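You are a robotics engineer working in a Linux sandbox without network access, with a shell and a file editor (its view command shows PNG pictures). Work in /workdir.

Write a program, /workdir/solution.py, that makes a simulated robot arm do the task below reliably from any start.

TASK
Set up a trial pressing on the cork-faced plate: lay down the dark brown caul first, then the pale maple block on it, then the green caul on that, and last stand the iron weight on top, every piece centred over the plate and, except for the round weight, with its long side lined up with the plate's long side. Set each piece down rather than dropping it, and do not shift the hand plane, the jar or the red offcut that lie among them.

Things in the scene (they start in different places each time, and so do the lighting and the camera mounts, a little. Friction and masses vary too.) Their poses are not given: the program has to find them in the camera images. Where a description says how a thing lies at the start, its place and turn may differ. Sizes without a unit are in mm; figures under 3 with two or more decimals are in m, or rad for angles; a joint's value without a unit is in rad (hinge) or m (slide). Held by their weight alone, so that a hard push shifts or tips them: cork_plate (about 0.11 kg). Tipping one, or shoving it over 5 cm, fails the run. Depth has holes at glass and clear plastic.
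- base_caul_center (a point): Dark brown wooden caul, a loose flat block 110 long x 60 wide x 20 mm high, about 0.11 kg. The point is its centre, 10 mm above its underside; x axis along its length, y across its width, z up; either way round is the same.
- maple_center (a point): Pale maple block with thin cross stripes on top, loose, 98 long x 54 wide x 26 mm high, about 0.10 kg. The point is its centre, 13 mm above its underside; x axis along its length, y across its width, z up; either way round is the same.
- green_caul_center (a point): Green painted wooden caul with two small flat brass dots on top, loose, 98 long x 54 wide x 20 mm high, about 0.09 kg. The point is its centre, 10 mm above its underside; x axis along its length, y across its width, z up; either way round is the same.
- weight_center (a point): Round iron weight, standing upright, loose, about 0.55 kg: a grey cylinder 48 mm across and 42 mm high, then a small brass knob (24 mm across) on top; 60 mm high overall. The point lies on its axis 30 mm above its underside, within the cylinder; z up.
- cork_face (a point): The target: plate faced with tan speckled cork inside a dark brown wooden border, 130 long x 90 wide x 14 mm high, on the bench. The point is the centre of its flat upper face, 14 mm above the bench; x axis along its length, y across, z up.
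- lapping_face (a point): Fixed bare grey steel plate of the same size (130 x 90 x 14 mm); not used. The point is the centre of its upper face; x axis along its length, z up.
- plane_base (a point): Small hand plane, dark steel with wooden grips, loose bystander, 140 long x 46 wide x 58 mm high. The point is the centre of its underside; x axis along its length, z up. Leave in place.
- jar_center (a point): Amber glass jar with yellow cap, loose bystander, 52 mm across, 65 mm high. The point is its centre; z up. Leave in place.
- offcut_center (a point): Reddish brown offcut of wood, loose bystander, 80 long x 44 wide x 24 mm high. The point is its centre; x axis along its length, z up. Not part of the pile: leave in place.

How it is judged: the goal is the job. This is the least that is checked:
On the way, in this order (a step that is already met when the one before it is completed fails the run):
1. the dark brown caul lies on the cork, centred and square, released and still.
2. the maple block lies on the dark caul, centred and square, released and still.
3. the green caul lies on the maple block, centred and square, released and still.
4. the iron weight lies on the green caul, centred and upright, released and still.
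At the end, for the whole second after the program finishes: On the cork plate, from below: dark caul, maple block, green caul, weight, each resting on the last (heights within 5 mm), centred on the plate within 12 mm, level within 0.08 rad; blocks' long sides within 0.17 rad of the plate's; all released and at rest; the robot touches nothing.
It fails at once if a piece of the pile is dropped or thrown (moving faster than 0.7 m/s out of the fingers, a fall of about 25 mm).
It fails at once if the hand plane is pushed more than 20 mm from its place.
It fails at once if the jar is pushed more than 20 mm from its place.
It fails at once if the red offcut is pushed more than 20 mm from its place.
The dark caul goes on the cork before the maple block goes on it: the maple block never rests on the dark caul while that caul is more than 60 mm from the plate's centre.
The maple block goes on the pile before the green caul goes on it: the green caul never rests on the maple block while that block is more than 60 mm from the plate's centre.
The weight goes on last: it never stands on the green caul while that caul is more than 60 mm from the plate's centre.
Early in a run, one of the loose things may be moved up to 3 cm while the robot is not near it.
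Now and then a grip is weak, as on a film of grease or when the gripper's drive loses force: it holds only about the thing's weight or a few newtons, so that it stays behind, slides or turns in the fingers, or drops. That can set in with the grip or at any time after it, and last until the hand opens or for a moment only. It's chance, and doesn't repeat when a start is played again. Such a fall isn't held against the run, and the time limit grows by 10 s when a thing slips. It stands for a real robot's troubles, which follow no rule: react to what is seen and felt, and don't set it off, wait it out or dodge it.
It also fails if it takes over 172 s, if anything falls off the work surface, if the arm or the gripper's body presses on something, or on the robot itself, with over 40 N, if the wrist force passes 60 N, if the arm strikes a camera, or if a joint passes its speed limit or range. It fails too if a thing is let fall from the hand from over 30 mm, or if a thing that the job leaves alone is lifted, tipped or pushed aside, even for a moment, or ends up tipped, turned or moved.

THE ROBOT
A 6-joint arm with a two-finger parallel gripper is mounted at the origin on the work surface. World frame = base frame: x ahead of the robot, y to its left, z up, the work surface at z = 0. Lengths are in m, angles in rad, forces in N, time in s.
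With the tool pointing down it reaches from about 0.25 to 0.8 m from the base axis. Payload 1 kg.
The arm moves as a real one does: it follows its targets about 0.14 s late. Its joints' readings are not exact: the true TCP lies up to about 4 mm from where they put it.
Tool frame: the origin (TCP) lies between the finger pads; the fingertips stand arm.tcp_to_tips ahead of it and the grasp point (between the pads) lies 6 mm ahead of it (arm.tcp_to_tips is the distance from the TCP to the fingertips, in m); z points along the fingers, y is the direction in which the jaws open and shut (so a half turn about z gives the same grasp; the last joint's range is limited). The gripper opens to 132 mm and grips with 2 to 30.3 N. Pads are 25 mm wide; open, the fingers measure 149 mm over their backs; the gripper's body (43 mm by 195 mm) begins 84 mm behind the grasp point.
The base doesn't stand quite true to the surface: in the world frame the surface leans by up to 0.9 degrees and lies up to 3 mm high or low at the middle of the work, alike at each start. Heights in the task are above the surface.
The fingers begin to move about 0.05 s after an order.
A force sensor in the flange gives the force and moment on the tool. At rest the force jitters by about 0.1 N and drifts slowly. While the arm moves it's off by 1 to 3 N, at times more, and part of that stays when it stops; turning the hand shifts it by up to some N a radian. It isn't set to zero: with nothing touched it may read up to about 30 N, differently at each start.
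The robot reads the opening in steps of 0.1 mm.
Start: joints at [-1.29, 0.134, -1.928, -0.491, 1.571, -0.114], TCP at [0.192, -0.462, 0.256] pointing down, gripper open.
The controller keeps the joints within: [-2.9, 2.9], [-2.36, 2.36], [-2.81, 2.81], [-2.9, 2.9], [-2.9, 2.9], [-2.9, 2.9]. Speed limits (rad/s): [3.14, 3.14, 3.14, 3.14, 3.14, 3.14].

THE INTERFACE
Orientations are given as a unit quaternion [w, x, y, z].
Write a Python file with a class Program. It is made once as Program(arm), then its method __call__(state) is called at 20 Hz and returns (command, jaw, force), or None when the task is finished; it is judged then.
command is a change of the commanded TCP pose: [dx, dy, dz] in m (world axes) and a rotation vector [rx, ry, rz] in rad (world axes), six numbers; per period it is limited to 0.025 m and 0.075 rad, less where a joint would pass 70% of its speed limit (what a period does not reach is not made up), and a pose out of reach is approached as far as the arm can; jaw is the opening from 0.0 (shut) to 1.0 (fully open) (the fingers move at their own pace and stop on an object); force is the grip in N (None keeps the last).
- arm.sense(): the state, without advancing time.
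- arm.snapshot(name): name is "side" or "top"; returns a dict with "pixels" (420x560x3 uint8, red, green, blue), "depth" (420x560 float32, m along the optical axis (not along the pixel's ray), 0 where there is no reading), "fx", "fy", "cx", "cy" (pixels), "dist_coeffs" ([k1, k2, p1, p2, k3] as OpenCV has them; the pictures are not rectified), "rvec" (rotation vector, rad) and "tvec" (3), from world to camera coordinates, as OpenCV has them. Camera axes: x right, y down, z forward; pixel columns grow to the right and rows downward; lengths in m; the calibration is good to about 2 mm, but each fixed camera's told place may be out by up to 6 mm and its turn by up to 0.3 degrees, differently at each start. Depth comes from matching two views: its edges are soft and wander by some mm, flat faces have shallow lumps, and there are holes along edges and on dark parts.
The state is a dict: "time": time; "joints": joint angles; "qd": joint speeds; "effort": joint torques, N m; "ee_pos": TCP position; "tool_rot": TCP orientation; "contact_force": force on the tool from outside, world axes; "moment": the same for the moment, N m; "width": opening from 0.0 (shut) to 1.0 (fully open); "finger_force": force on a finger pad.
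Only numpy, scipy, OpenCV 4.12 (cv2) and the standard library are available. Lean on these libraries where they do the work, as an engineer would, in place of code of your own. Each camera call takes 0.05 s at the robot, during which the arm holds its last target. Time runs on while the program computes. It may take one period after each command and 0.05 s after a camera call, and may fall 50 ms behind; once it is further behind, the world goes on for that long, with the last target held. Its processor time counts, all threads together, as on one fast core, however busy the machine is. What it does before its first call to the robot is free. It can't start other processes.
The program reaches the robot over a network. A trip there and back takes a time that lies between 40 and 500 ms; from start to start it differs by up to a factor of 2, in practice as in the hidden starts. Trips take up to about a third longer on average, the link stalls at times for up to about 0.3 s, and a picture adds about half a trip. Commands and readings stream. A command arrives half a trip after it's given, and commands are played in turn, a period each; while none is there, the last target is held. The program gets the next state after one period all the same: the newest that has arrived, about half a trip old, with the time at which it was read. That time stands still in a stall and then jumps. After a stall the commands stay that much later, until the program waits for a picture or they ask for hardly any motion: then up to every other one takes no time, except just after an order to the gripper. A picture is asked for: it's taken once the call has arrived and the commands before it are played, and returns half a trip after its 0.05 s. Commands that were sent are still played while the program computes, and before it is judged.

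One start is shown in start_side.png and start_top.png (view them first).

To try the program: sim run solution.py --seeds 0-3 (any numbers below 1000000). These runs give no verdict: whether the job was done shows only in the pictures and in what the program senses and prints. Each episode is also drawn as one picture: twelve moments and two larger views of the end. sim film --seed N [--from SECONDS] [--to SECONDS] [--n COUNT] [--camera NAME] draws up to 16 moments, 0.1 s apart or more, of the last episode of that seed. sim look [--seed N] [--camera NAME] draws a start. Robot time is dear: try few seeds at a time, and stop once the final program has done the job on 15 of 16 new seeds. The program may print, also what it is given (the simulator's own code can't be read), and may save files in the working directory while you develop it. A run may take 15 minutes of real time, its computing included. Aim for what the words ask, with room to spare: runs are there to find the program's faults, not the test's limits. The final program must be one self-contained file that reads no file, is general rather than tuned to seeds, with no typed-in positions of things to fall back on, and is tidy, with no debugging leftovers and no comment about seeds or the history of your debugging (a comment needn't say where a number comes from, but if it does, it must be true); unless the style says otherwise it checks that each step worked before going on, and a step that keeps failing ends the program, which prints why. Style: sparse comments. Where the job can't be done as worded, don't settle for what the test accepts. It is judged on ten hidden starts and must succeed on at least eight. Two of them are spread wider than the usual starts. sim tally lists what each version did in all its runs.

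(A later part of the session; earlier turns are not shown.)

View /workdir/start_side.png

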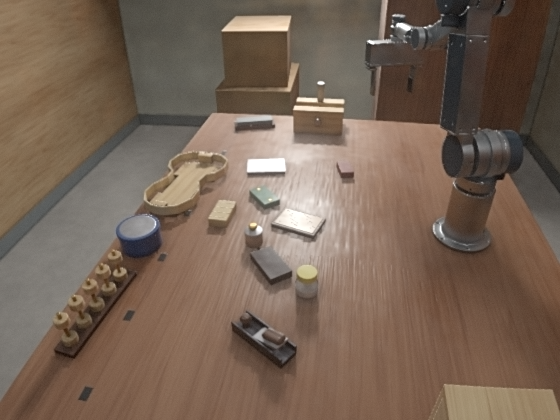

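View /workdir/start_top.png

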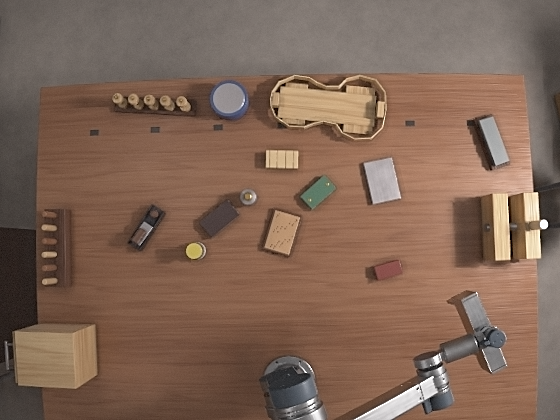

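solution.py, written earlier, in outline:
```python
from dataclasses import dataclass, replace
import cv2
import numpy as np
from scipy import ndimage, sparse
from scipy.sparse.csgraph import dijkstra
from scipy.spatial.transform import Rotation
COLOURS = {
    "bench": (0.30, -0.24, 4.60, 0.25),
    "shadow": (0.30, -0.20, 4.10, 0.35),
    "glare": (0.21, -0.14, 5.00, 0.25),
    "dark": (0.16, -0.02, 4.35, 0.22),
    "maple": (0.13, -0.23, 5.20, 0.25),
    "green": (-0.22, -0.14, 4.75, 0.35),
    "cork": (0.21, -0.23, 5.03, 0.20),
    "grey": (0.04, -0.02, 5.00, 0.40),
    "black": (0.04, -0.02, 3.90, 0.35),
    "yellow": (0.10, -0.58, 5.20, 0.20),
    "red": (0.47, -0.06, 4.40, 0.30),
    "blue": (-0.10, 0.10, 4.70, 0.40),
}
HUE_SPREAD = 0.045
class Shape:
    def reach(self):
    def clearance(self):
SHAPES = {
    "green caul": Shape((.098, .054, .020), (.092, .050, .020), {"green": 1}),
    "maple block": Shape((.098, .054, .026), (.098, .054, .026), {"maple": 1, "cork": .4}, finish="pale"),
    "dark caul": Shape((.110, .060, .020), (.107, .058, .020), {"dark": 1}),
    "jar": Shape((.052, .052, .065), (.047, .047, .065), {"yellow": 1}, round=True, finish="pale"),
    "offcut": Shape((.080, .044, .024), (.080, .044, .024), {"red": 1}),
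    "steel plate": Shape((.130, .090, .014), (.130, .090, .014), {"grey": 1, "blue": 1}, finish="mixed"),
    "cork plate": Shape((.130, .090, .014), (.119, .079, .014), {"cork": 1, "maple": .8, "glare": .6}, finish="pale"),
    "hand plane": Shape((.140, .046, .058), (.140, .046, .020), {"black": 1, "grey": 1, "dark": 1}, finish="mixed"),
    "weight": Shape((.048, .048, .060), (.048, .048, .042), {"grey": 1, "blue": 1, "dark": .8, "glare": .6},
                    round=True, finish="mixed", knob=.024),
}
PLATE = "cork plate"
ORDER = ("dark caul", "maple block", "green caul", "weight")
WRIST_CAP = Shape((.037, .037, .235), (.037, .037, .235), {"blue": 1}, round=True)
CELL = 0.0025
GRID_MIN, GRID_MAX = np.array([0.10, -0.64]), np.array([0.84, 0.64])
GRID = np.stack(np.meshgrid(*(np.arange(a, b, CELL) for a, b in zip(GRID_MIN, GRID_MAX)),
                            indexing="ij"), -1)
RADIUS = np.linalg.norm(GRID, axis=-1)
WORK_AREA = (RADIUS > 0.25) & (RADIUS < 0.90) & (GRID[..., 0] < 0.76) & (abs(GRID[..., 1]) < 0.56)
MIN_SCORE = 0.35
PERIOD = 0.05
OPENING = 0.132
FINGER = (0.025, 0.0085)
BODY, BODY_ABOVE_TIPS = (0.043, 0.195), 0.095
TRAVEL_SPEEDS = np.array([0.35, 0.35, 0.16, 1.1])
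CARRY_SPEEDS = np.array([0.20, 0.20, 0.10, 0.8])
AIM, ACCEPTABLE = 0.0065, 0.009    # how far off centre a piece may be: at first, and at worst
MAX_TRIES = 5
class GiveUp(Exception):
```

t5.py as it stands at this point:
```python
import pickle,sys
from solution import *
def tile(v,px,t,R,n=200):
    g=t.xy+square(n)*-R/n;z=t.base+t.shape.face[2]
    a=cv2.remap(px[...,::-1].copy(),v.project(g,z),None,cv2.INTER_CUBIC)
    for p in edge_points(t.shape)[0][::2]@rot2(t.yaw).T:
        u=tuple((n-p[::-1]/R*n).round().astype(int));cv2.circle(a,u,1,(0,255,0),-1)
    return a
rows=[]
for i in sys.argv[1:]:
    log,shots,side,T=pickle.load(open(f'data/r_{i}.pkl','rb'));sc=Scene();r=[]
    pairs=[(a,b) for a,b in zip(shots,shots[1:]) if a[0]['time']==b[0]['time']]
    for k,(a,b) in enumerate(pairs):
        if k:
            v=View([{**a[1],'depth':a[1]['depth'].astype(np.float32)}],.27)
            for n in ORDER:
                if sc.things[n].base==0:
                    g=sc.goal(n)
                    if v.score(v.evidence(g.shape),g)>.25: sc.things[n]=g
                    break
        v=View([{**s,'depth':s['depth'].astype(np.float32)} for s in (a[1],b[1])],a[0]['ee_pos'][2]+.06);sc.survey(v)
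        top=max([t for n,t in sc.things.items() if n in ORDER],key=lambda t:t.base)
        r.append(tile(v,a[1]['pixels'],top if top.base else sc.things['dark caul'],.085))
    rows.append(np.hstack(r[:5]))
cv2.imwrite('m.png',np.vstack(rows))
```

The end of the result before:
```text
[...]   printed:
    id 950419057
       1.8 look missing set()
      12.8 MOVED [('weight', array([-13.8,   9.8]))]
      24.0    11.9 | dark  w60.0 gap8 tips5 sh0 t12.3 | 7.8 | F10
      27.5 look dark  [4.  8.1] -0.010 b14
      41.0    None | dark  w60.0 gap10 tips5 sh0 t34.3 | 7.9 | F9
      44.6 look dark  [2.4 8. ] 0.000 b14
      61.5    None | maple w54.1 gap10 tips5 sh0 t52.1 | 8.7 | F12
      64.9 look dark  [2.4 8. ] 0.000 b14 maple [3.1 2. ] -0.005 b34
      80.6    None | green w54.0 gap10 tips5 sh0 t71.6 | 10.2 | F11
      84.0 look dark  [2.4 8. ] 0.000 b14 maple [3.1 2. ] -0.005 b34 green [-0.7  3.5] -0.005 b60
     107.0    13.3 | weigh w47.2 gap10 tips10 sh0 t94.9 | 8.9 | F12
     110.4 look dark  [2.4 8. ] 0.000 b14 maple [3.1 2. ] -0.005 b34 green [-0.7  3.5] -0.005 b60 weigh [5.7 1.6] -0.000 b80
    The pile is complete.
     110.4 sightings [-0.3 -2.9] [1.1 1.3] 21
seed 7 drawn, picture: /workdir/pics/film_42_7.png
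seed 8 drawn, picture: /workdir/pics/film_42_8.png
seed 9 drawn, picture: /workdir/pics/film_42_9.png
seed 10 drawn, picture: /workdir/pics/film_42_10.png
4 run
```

```bash
cd /workdir; cat > t5.py <<'E'
import pickle,sys
from solution import *
np.set_printoptions(precision=1,suppress=True,linewidth=200)
def tile(v,px,t,goal,R,n=165):
    g=t.xy+square(n)*-R/n;z=t.base+t.shape.face[2]
    a=cv2.remap(px[...,::-1].copy(),v.project(g,z),None,cv2.INTER_CUBIC)
    for q,c in ((t,(0,255,0)),(goal,(0,0,255))):
      if q:
        for p in edge_points(q.shape)[0][::3]@rot2(q.yaw).T+q.xy-t.xy:
            u=tuple((n-p[::-1]/R*n).round().astype(int));cv2.circle(a,u,1,c,-1)
    return a
def replay(i):
    log,shots,side,T=pickle.load(open(f'data/r_{i}.pkl','rb'));sc=Scene();seen=set();out=[]
    pairs=[(a,b) for a,b in zip(shots,shots[1:]) if a[0]['time']==b[0]['time']]
    for k,(a,b) in enumerate(pairs):
        v=View([{**s,'depth':s['depth'].astype(np.float32)} for s in (a[1],b[1])],a[0]['ee_pos'][2]+.06)
        if k:
            for n in ORDER:
                if sc.things[n].base==0:
                    g=sc.goal(n)
                    if v.score(v.evidence(g.shape),g)>.25: sc.things[n]=g
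                    break
        sc.survey(v);n=max(ORDER,key=lambda n:sc.things[n].base)
        out.append((v,((a[1]['pixels']//2+b[1]['pixels']//2)),n,dict(sc.things),sc.goal(n)))
    return out
if __name__=='__main__':
  rows=[]
  for i in sys.argv[1:]:
    r={}
    for v,px,n,T,g in replay(i):
        t=T[n]
        if t.base==0: r['a']=tile(v,px,T['dark caul'],None,.08);r['b']=tile(v,px,T['green caul'],None,.08)
        else: r[n]=tile(v,px,t,g,.08 if n!='weight' else .05);print(n[:4],(t.xy-g.xy)@rot2(g.yaw)*1e3,end=' ')
    rows.append(np.hstack(list(r.values())));print()
  cv2.imwrite('m.png',np.vstack(rows))
E
python3 t5.py 953519547 950642777 963477377 950419057
```

View /workdir/m.png

```text
dark [3.9 0.5] mapl [1.7 0.3] gree [0.5 1.2] weig [ 3.1 -1.2] 
dark [1.5 1.5] mapl [1.2 1.1] gree [4.5 3. ] weig [ 0.9 -0.4] 
dark [2.4 2.5] mapl [-0.2  1.1] gree [1.8 2.8] weig [3.9 3.6] 
Traceback (most recent call last):
  File "/workdir/t5.py", line 30, in <module>
    for v,px,n,T,g in replay(i):
                      ~~~~~~^^^
  File "/workdir/t5.py", line 23, in replay
    sc.survey(v);n=max(ORDER,key=lambda n:sc.things[n].base)
                   ~~~^^^^^^^^^^^^^^^^^^^^^^^^^^^^^^^^^^^^^^
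  File "/workdir/t5.py", line 23, in <lambda>
    sc.survey(v);n=max(ORDER,key=lambda n:sc.things[n].base)
                                          ~~~~~~~~~^^^
KeyError: 'dark caul'
```

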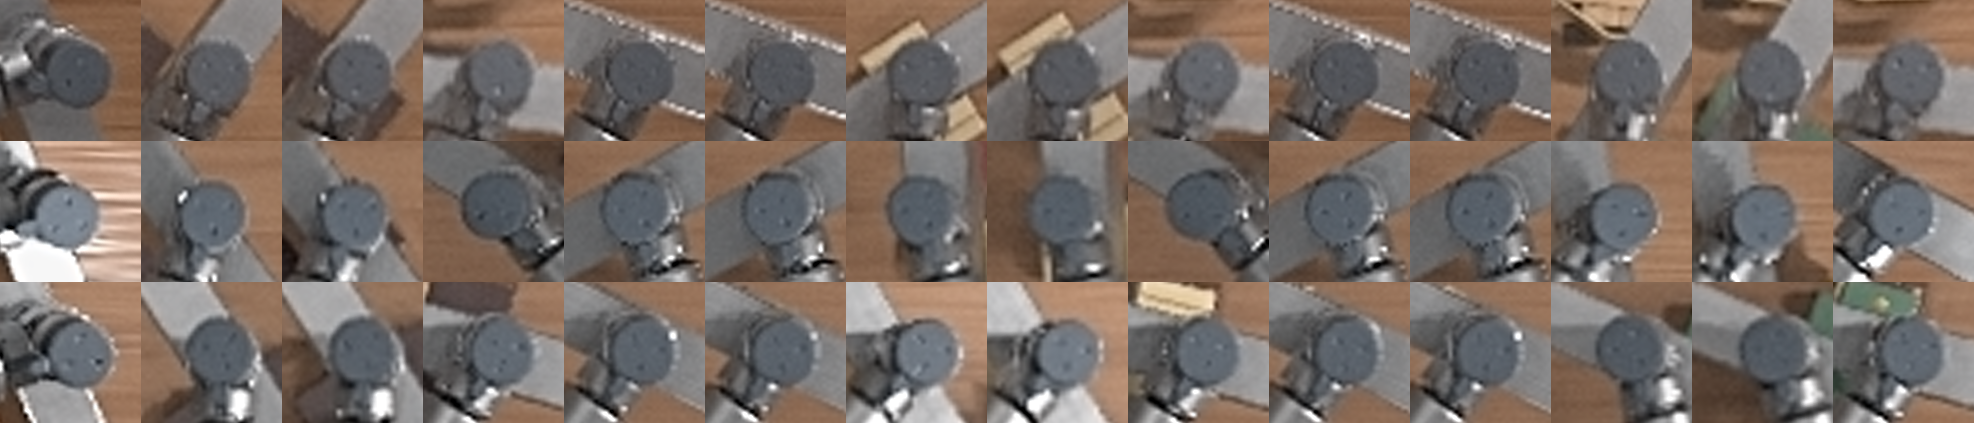

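```bash
cd /workdir; sed -i 's/if v.score(v.evidence(g.shape),g)>.25:/if v.score(v.evidence(g.shape),g)>v.score(v.evidence(g.shape),sc.things[n])+.05:/' t5.py; sed -i "s/        sc.survey(v);n=/        if k: print([round(v.score(v.evidence(t.shape),t),2) for t in sc.things.values() if t.base>0 and not sc.lying_on([n for n in sc.things if sc.things[n] is t][0])],end='')\n        sc.survey(v);n=/" t5.py;  python3 t5.py 953519547 950642777 963477377 950419057
```

View /workdir/m.png

```text
[0.63][0.66][0.81][0.39]dark [3.9 0.5] mapl [1.7 0.3] gree [0.5 1.2] weig [ 3.1 -1.2] 
[][0.71][0.66][0.58][0.73]dark [1.5 1.5] mapl [1.2 1.1] gree [4.5 3. ] weig [ 0.9 -0.4] 
[][0.59][0.63][0.75][0.33]dark [2.4 2.5] mapl [-0.2  1.1] gree [1.8 2.8] weig [3.9 3.6] 
[0.52][0.79][0.58][0.73][0.22]dark [4.  8.1] dark [2.8 8. ] mapl [3.1 2. ] gree [-0.7  3.5] weig [5.7 1.6]
```

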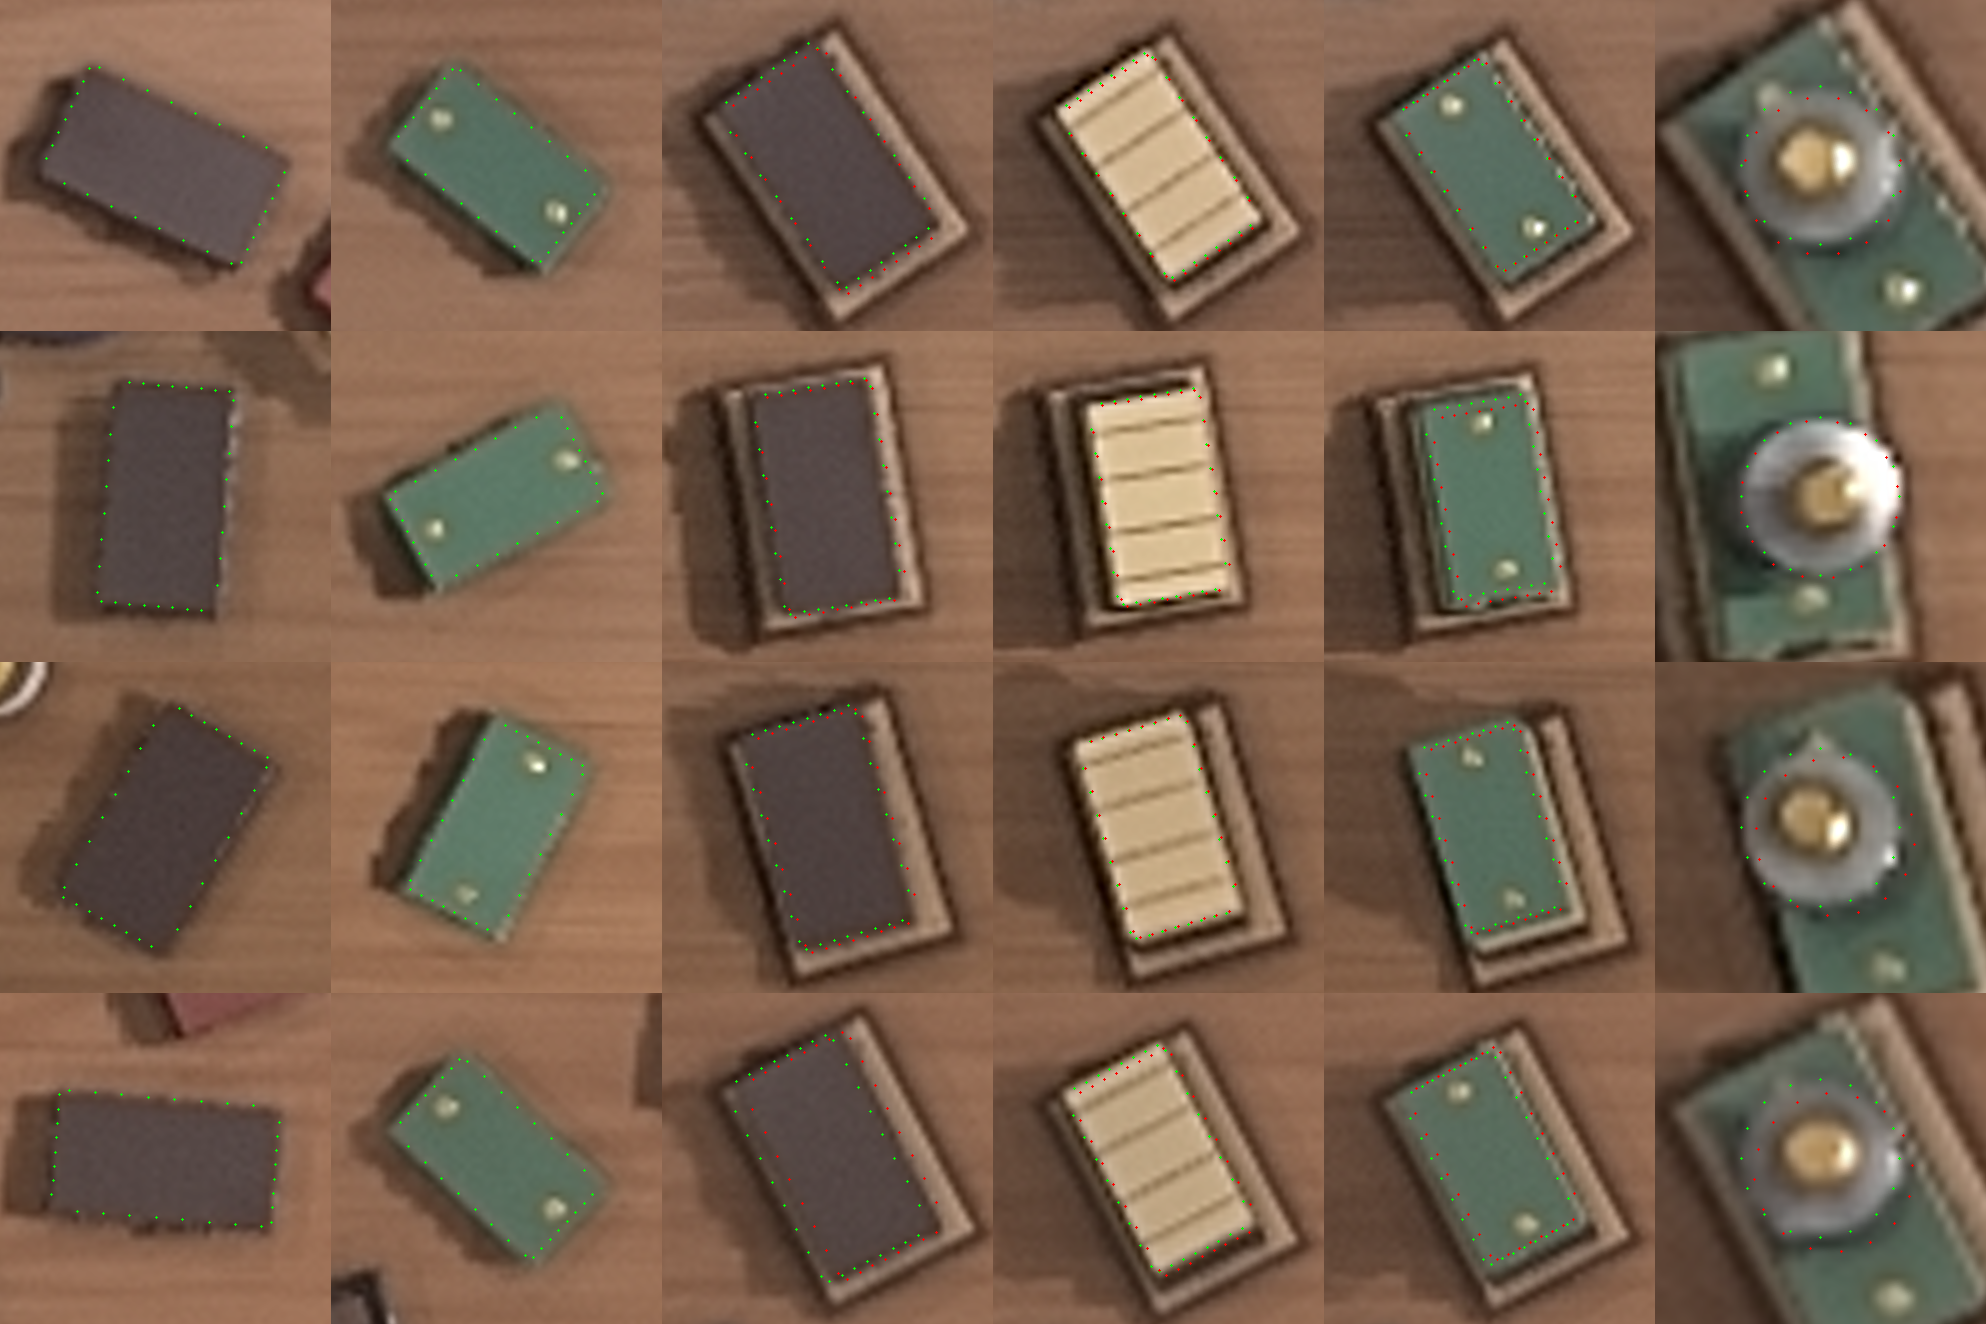

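```bash
cd /workdir; cat > t10.py <<'E'
import pickle,glob,os
from t5 import *
import solution
if not os.path.exists('cases.pkl'):
    os.system('cp old/r_* data/');C=[]
    for f in sorted(glob.glob('data/r_*')):
        try: R=replay(f[7:-4])
        except Exception as e: print(f,e);continue
        C.append({n:(v,px,T[n],g) for v,px,n,T,g in R if T[n].base>0})
    pickle.dump(C,open('cases.pkl','wb'))
C=pickle.load(open('cases.pkl','rb'));print()
def fit(v,t,W,ds,shr,ev=0):
    sh=t.shape;t0=v.search_near(v.evidence(sh),t,.03);z=t.base+sh.face[2]
    mid=t0.xy+(t0.points()-t0.xy)*.6
    im=np.exp(-sum((w*(c-np.median(v.sample(c,mid,z))))**2 for c,w in zip(v.channels,W))/2)
    im=(im+ev*v.evidence(sh)/2).astype(np.float32)
    p,n=edge_points(replace(sh,face=(sh.size[0]-shr,sh.size[1]-shr,sh.face[2])))
    loc=np.stack([p+s*n*d*1e-3 for d in ds for s in(-1,1)]);sg=np.tile([1,-1],len(ds))[:,None]
    shift,turn=np.zeros(2),0
    for step,count in((.002,4),(.0007,2),(.00025,2)):
        S=shift+square(count).reshape(-1,2)*step;Tn=turn+np.arange(-3,4)*step*20
        c=np.array([(v.sample(im,(t0.xy+loc@rot2(t0.yaw+a).T+S[:,None,None]).reshape(-1,len(p),2),z).reshape(len(S),-1,len(p))*sg).sum((1,2)) for a in Tn])
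        i,j=np.unravel_index(c.argmax(),c.shape);shift,turn=S[j],Tn[i]
    return replace(t0,xy=t0.xy+shift,yaw=t0.yaw+turn)
def err(t,g): return np.r_[(t.xy-g.xy)@rot2(g.yaw)*1e3,half_turn(t.yaw-g.yaw)*100]
M=np.array([err(*c['maple block'][2:]) for c in C]);print('maple',M.T)
for n in('dark caul','green caul'):
  E=np.array([err(*c[n][2:]) for c in C])-M;print(n,'now',np.sqrt((E**2).mean(0)),abs(E).max(0))
  for a in [((8,3,3),(1.5,4),.003),((8,6,6),(1.5,4),.004),((8,8,8),(1.5,4),.005),((12,6,6),(1.5,4),.004),((12,8,8),(1,3,5),.006),((6,4,4),(1,3,5),.002),((5,3,3),(1.5,3.5),.001),((16,8,8),(2,5),.006),((3,6,6),(1.5,4),.004),((8,4,4),(1.5,4),.003,.5)]:
    E=np.array([err(fit(c[n][0],c[n][2],*a),c[n][3]) for c in C])-M;print('  ',a,np.sqrt((E**2).mean(0)),abs(E).max(0))
E
python3 t10.py | tail -26
```

```text
[0.66][0.6][0.78][0.8][0.62][0.8][0.67][0.81][0.56][0.71][0.67][0.71][0.65][0.57][0.67][0.66][0.66][0.8][0.45][0.7][0.8][0.66][0.77][0.57][0.65][0.61][0.77][0.61][0.52][0.79][0.58][0.73][0.22][][0.71][0.66][0.58][0.73][0.63][0.66][0.81][0.39][][0.59][0.63][0.75][0.33]
maple [[-1.1 -0.6 -2.4 -0.3  0.  -3.5  3.1  1.2  1.7 -0.2]
 [-3.1 -1.2 -0.9 -0.4 -1.3 -0.3  2.   1.1  0.3  1.1]
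 [-3.  -1.1  0.1 -1.7 -1.4 -0.3 -0.5 -1.6  0.5 -1. ]]
dark caul now [2.  2.7 2. ] [3.4 6.  4. ]
   ((8, 3, 3), (1.5, 4), 0.003) [2.  3.  2.1] [4.  6.3 4.2]
   ((8, 6, 6), (1.5, 4), 0.004) [2.3 3.3 2.4] [3.8 6.3 4.3]
   ((8, 8, 8), (1.5, 4), 0.005) [2.5 3.4 2.4] [4.4 6.4 4.5]
   ((12, 6, 6), (1.5, 4), 0.004) [2.5 3.3 3.4] [4.  6.4 6.8]
   ((12, 8, 8), (1, 3, 5), 0.006) [2.4 3.3 2.4] [4.6 6.6 5.2]
   ((6, 4, 4), (1, 3, 5), 0.002) [1.9 3.7 2.7] [3.8 8.  5.9]
   ((5, 3, 3), (1.5, 3.5), 0.001) [1.7 3.2 2.9] [3.9 5.7 5.8]
   ((16, 8, 8), (2, 5), 0.006) [2.5 3.4 3. ] [4.9 6.8 6.1]
   ((3, 6, 6), (1.5, 4), 0.004) [2.9 3.7 2.1] [4.3 6.3 3.5]
   ((8, 4, 4), (1.5, 4), 0.003, 0.5) [2.  3.5 1.8] [3.4 7.3 3.8]
green caul now [2.7 1.8 1.7] [4.4 3.6 3.1]
   ((8, 3, 3), (1.5, 4), 0.003) [2.7 1.8 1.2] [4.6 3.7 2.1]
   ((8, 6, 6), (1.5, 4), 0.004) [2.7 2.2 1. ] [4.4 4.4 2.1]
   ((8, 8, 8), (1.5, 4), 0.005) [2.7 2.8 1. ] [4.4 5.9 2.4]
   ((12, 6, 6), (1.5, 4), 0.004) [2.7 2.1 1.2] [4.4 4.2 2.1]
   ((12, 8, 8), (1, 3, 5), 0.006) [2.6 2.1 0.7] [4.4 4.1 1.5]
   ((6, 4, 4), (1, 3, 5), 0.002) [2.7 1.9 1.2] [4.6 3.9 2.1]
   ((5, 3, 3), (1.5, 3.5), 0.001) [2.7 1.7 1.3] [4.7 3.7 2.5]
   ((16, 8, 8), (2, 5), 0.006) [2.5 2.1 0.7] [4.4 4.2 1.2]
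   ((3, 6, 6), (1.5, 4), 0.004) [2.6 2.4 0.9] [4.1 4.8 1.7]
   ((8, 4, 4), (1.5, 4), 0.003, 0.5) [2.7 2.2 1. ] [4.4 4.6 1.7]
```

```bash
cd /workdir; cat > t11.py <<'E'
import pickle
from t5 import *
C=pickle.load(open('cases.pkl','rb'));R=[]
for c in C[5:]:
    v,px,t,g=c['dark caul'];G=t.xy+square(190)*-.08/190;z=t.top;col=[]
    ims=[(v.channels[0]-4)*220,(v.channels[2]+.55)*400,v.edge_images(t)[0]*500]
    for im in ims:
        a=cv2.cvtColor(np.clip(v.sample(im,G,z),0,255).astype(np.uint8),cv2.COLOR_GRAY2BGR)
        for q,k in ((t,(0,255,0)),(g,(0,0,255))):
            for p in edge_points(q.shape)[0][::3]@rot2(q.yaw).T+q.xy-t.xy: cv2.circle(a,tuple((190-p[::-1]/.08*190).round().astype(int)),1,k,-1)
        col.append(a)
    R.append(np.vstack(col))
cv2.imwrite('m.png',np.hstack(R))
E
python3 t11.py
```

View /workdir/m.png

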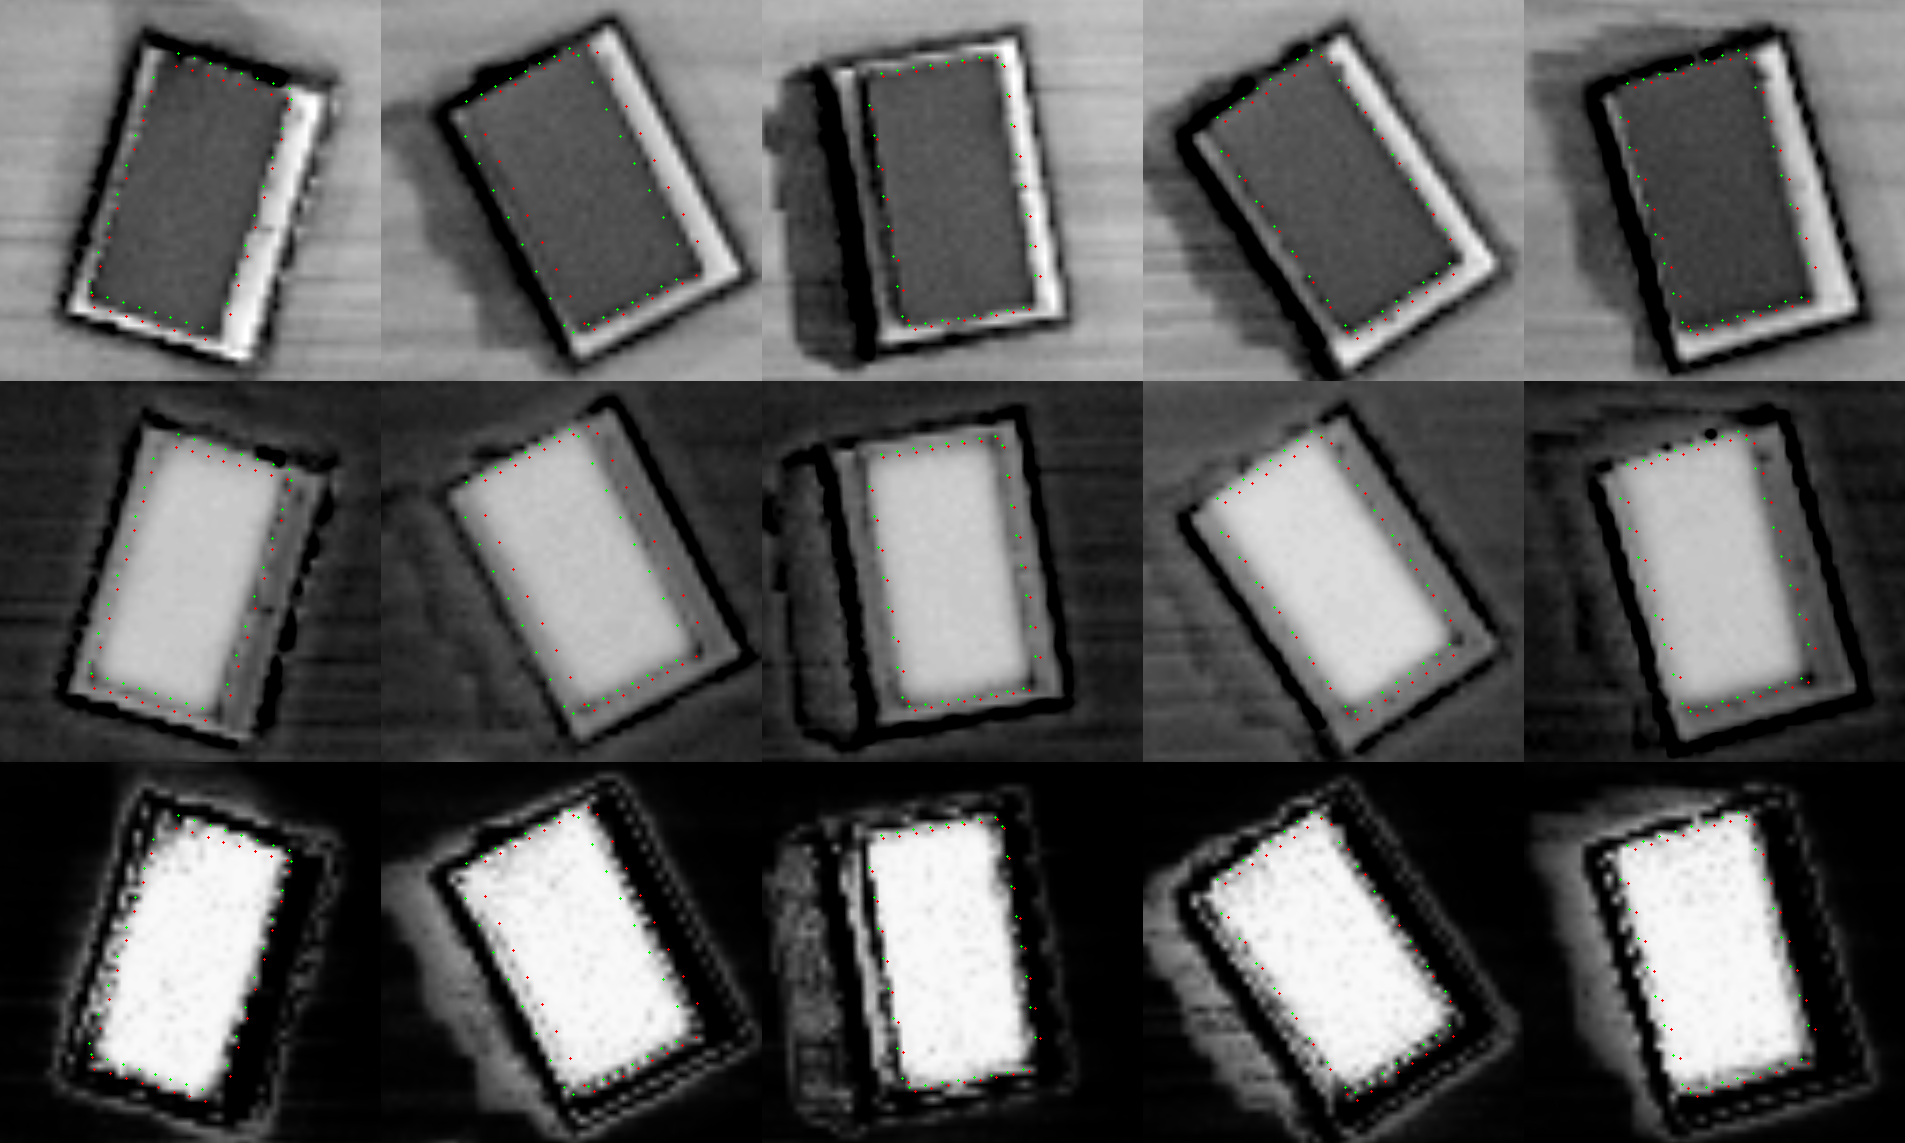

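```bash
cd /workdir; cat > t12.py <<'E'
import pickle,glob,os
from t5 import *
C=pickle.load(open('cases.pkl','rb'))
def fit(v,t,sil,shr,ws,sat=.6):
    sh=t.shape;t0=v.search_near(v.evidence(sh),t,.03);z=t.base+sh.face[2]
    im=v.edge_images(t0)[0];L=v.channels[0]
    p,n=edge_points(replace(sh,face=(sh.size[0]-shr,sh.size[1]-shr,sh.face[2])));p2,_=edge_points(sh)
    near=(n@rot2(t0.yaw).T@(v.origin[:2]-t0.xy)>0)[:,None]
    d=(v.origin[:2]-t0.xy)/(v.origin[2]-z)*.02*sil@rot2(t0.yaw)
    loc=np.stack([p-n*.002,p+n*.002])+near*d;loc2=np.stack([p2-n*.002,p2+n*.002])
    shift,turn=np.zeros(2),0
    for step,count in((.002,4),(.0007,2),(.00025,2)):
        S=shift+square(count).reshape(-1,2)*step;Tn=turn+np.arange(-3,4)*step*20
        def st(im,loc,a): x=v.sample(im,(t0.xy+loc@rot2(t0.yaw+a).T+S[:,None,None]).reshape(-1,len(p),2),z);return x[0::2]-x[1::2]
        c=np.array([(np.tanh(-st(L,loc,a)/sat)+ws*np.tanh(st(im,loc2,a)/.5)).mean(1)-300*(S**2).sum(1) for a in Tn])
        i,j=np.unravel_index(c.argmax(),c.shape);shift,turn=S[j],Tn[i]
    return replace(t0,xy=t0.xy+shift,yaw=t0.yaw+turn)
def err(t,g): return np.r_[(t.xy-g.xy)@rot2(g.yaw)*1e3,half_turn(t.yaw-g.yaw)*100]
M=np.array([err(*c['maple block'][2:]) for c in C]);n='dark caul'
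for a in [(1,0,0),(.5,0,0),(0,0,0),(1,0,.3),(1,0,.6),(.5,0,.3),(.5,0,.6),(1,.002,.3),(1,0,1)]:
    E=np.array([err(fit(c[n][0],c[n][2],*a),c[n][3]) for c in C])-M;print('  ',a,np.sqrt((E**2).mean(0)),abs(E).max(0),E[:,1])
E
python3 t12.py
```

```text
   (1, 0, 0) [4.2 5.  1.4] [ 6.3 11.4  2.6] [ 4.5  1.6 -0.4 -9.6 -0.9 -1.8  1.2  1.4  1.  11.4]
   (0.5, 0, 0) [3.9 5.3 1.2] [ 6.4 11.8  2.5] [ 4.7  2.1 -0.7 -9.9 -0.9 -1.5  1.2  2.2  0.9 11.8]
   (0, 0, 0) [4.2 5.4 1.1] [ 7.7 11.8  2.3] [  5.4   2.5  -1.3 -10.2  -0.7  -1.1   1.    3.1   1.   11.8]
   (1, 0, 0.3) [3.5 3.5 1.2] [5.5 9.5 2.1] [ 4.5  1.4  0.1 -9.5 -0.9 -1.1  0.8  1.2  1.3  1.4]
   (1, 0, 0.6) [3.3 3.4 1.2] [5.1 9.3 2.6] [ 4.5  1.1  0.2 -9.3 -0.8 -1.3  1.1  0.9  0.9  1.2]
   (0.5, 0, 0.3) [3.3 3.6 1.1] [5.6 9.7 2.1] [ 4.7  1.8 -0.4 -9.7 -0.9 -1.3  1.1  1.9  1.1  1. ]
   (0.5, 0, 0.6) [3.1 3.5 1. ] [5.  9.5 2.6] [ 4.7  1.5 -0.1 -9.5 -0.9 -1.4  1.   1.3  0.7  1.1]
   (1, 0.002, 0.3) [4.  3.9 1.1] [ 7.5 10.9  2.3] [  4.3   1.3   0.  -10.9  -0.7  -2.    0.5   1.2   1.    2. ]
   (1, 0, 1) [3.2 3.2 1.3] [4.7 8.7 3.1] [ 4.3  1.2  0.4 -8.7 -1.  -1.3  1.   0.7  0.7  1.1]
```

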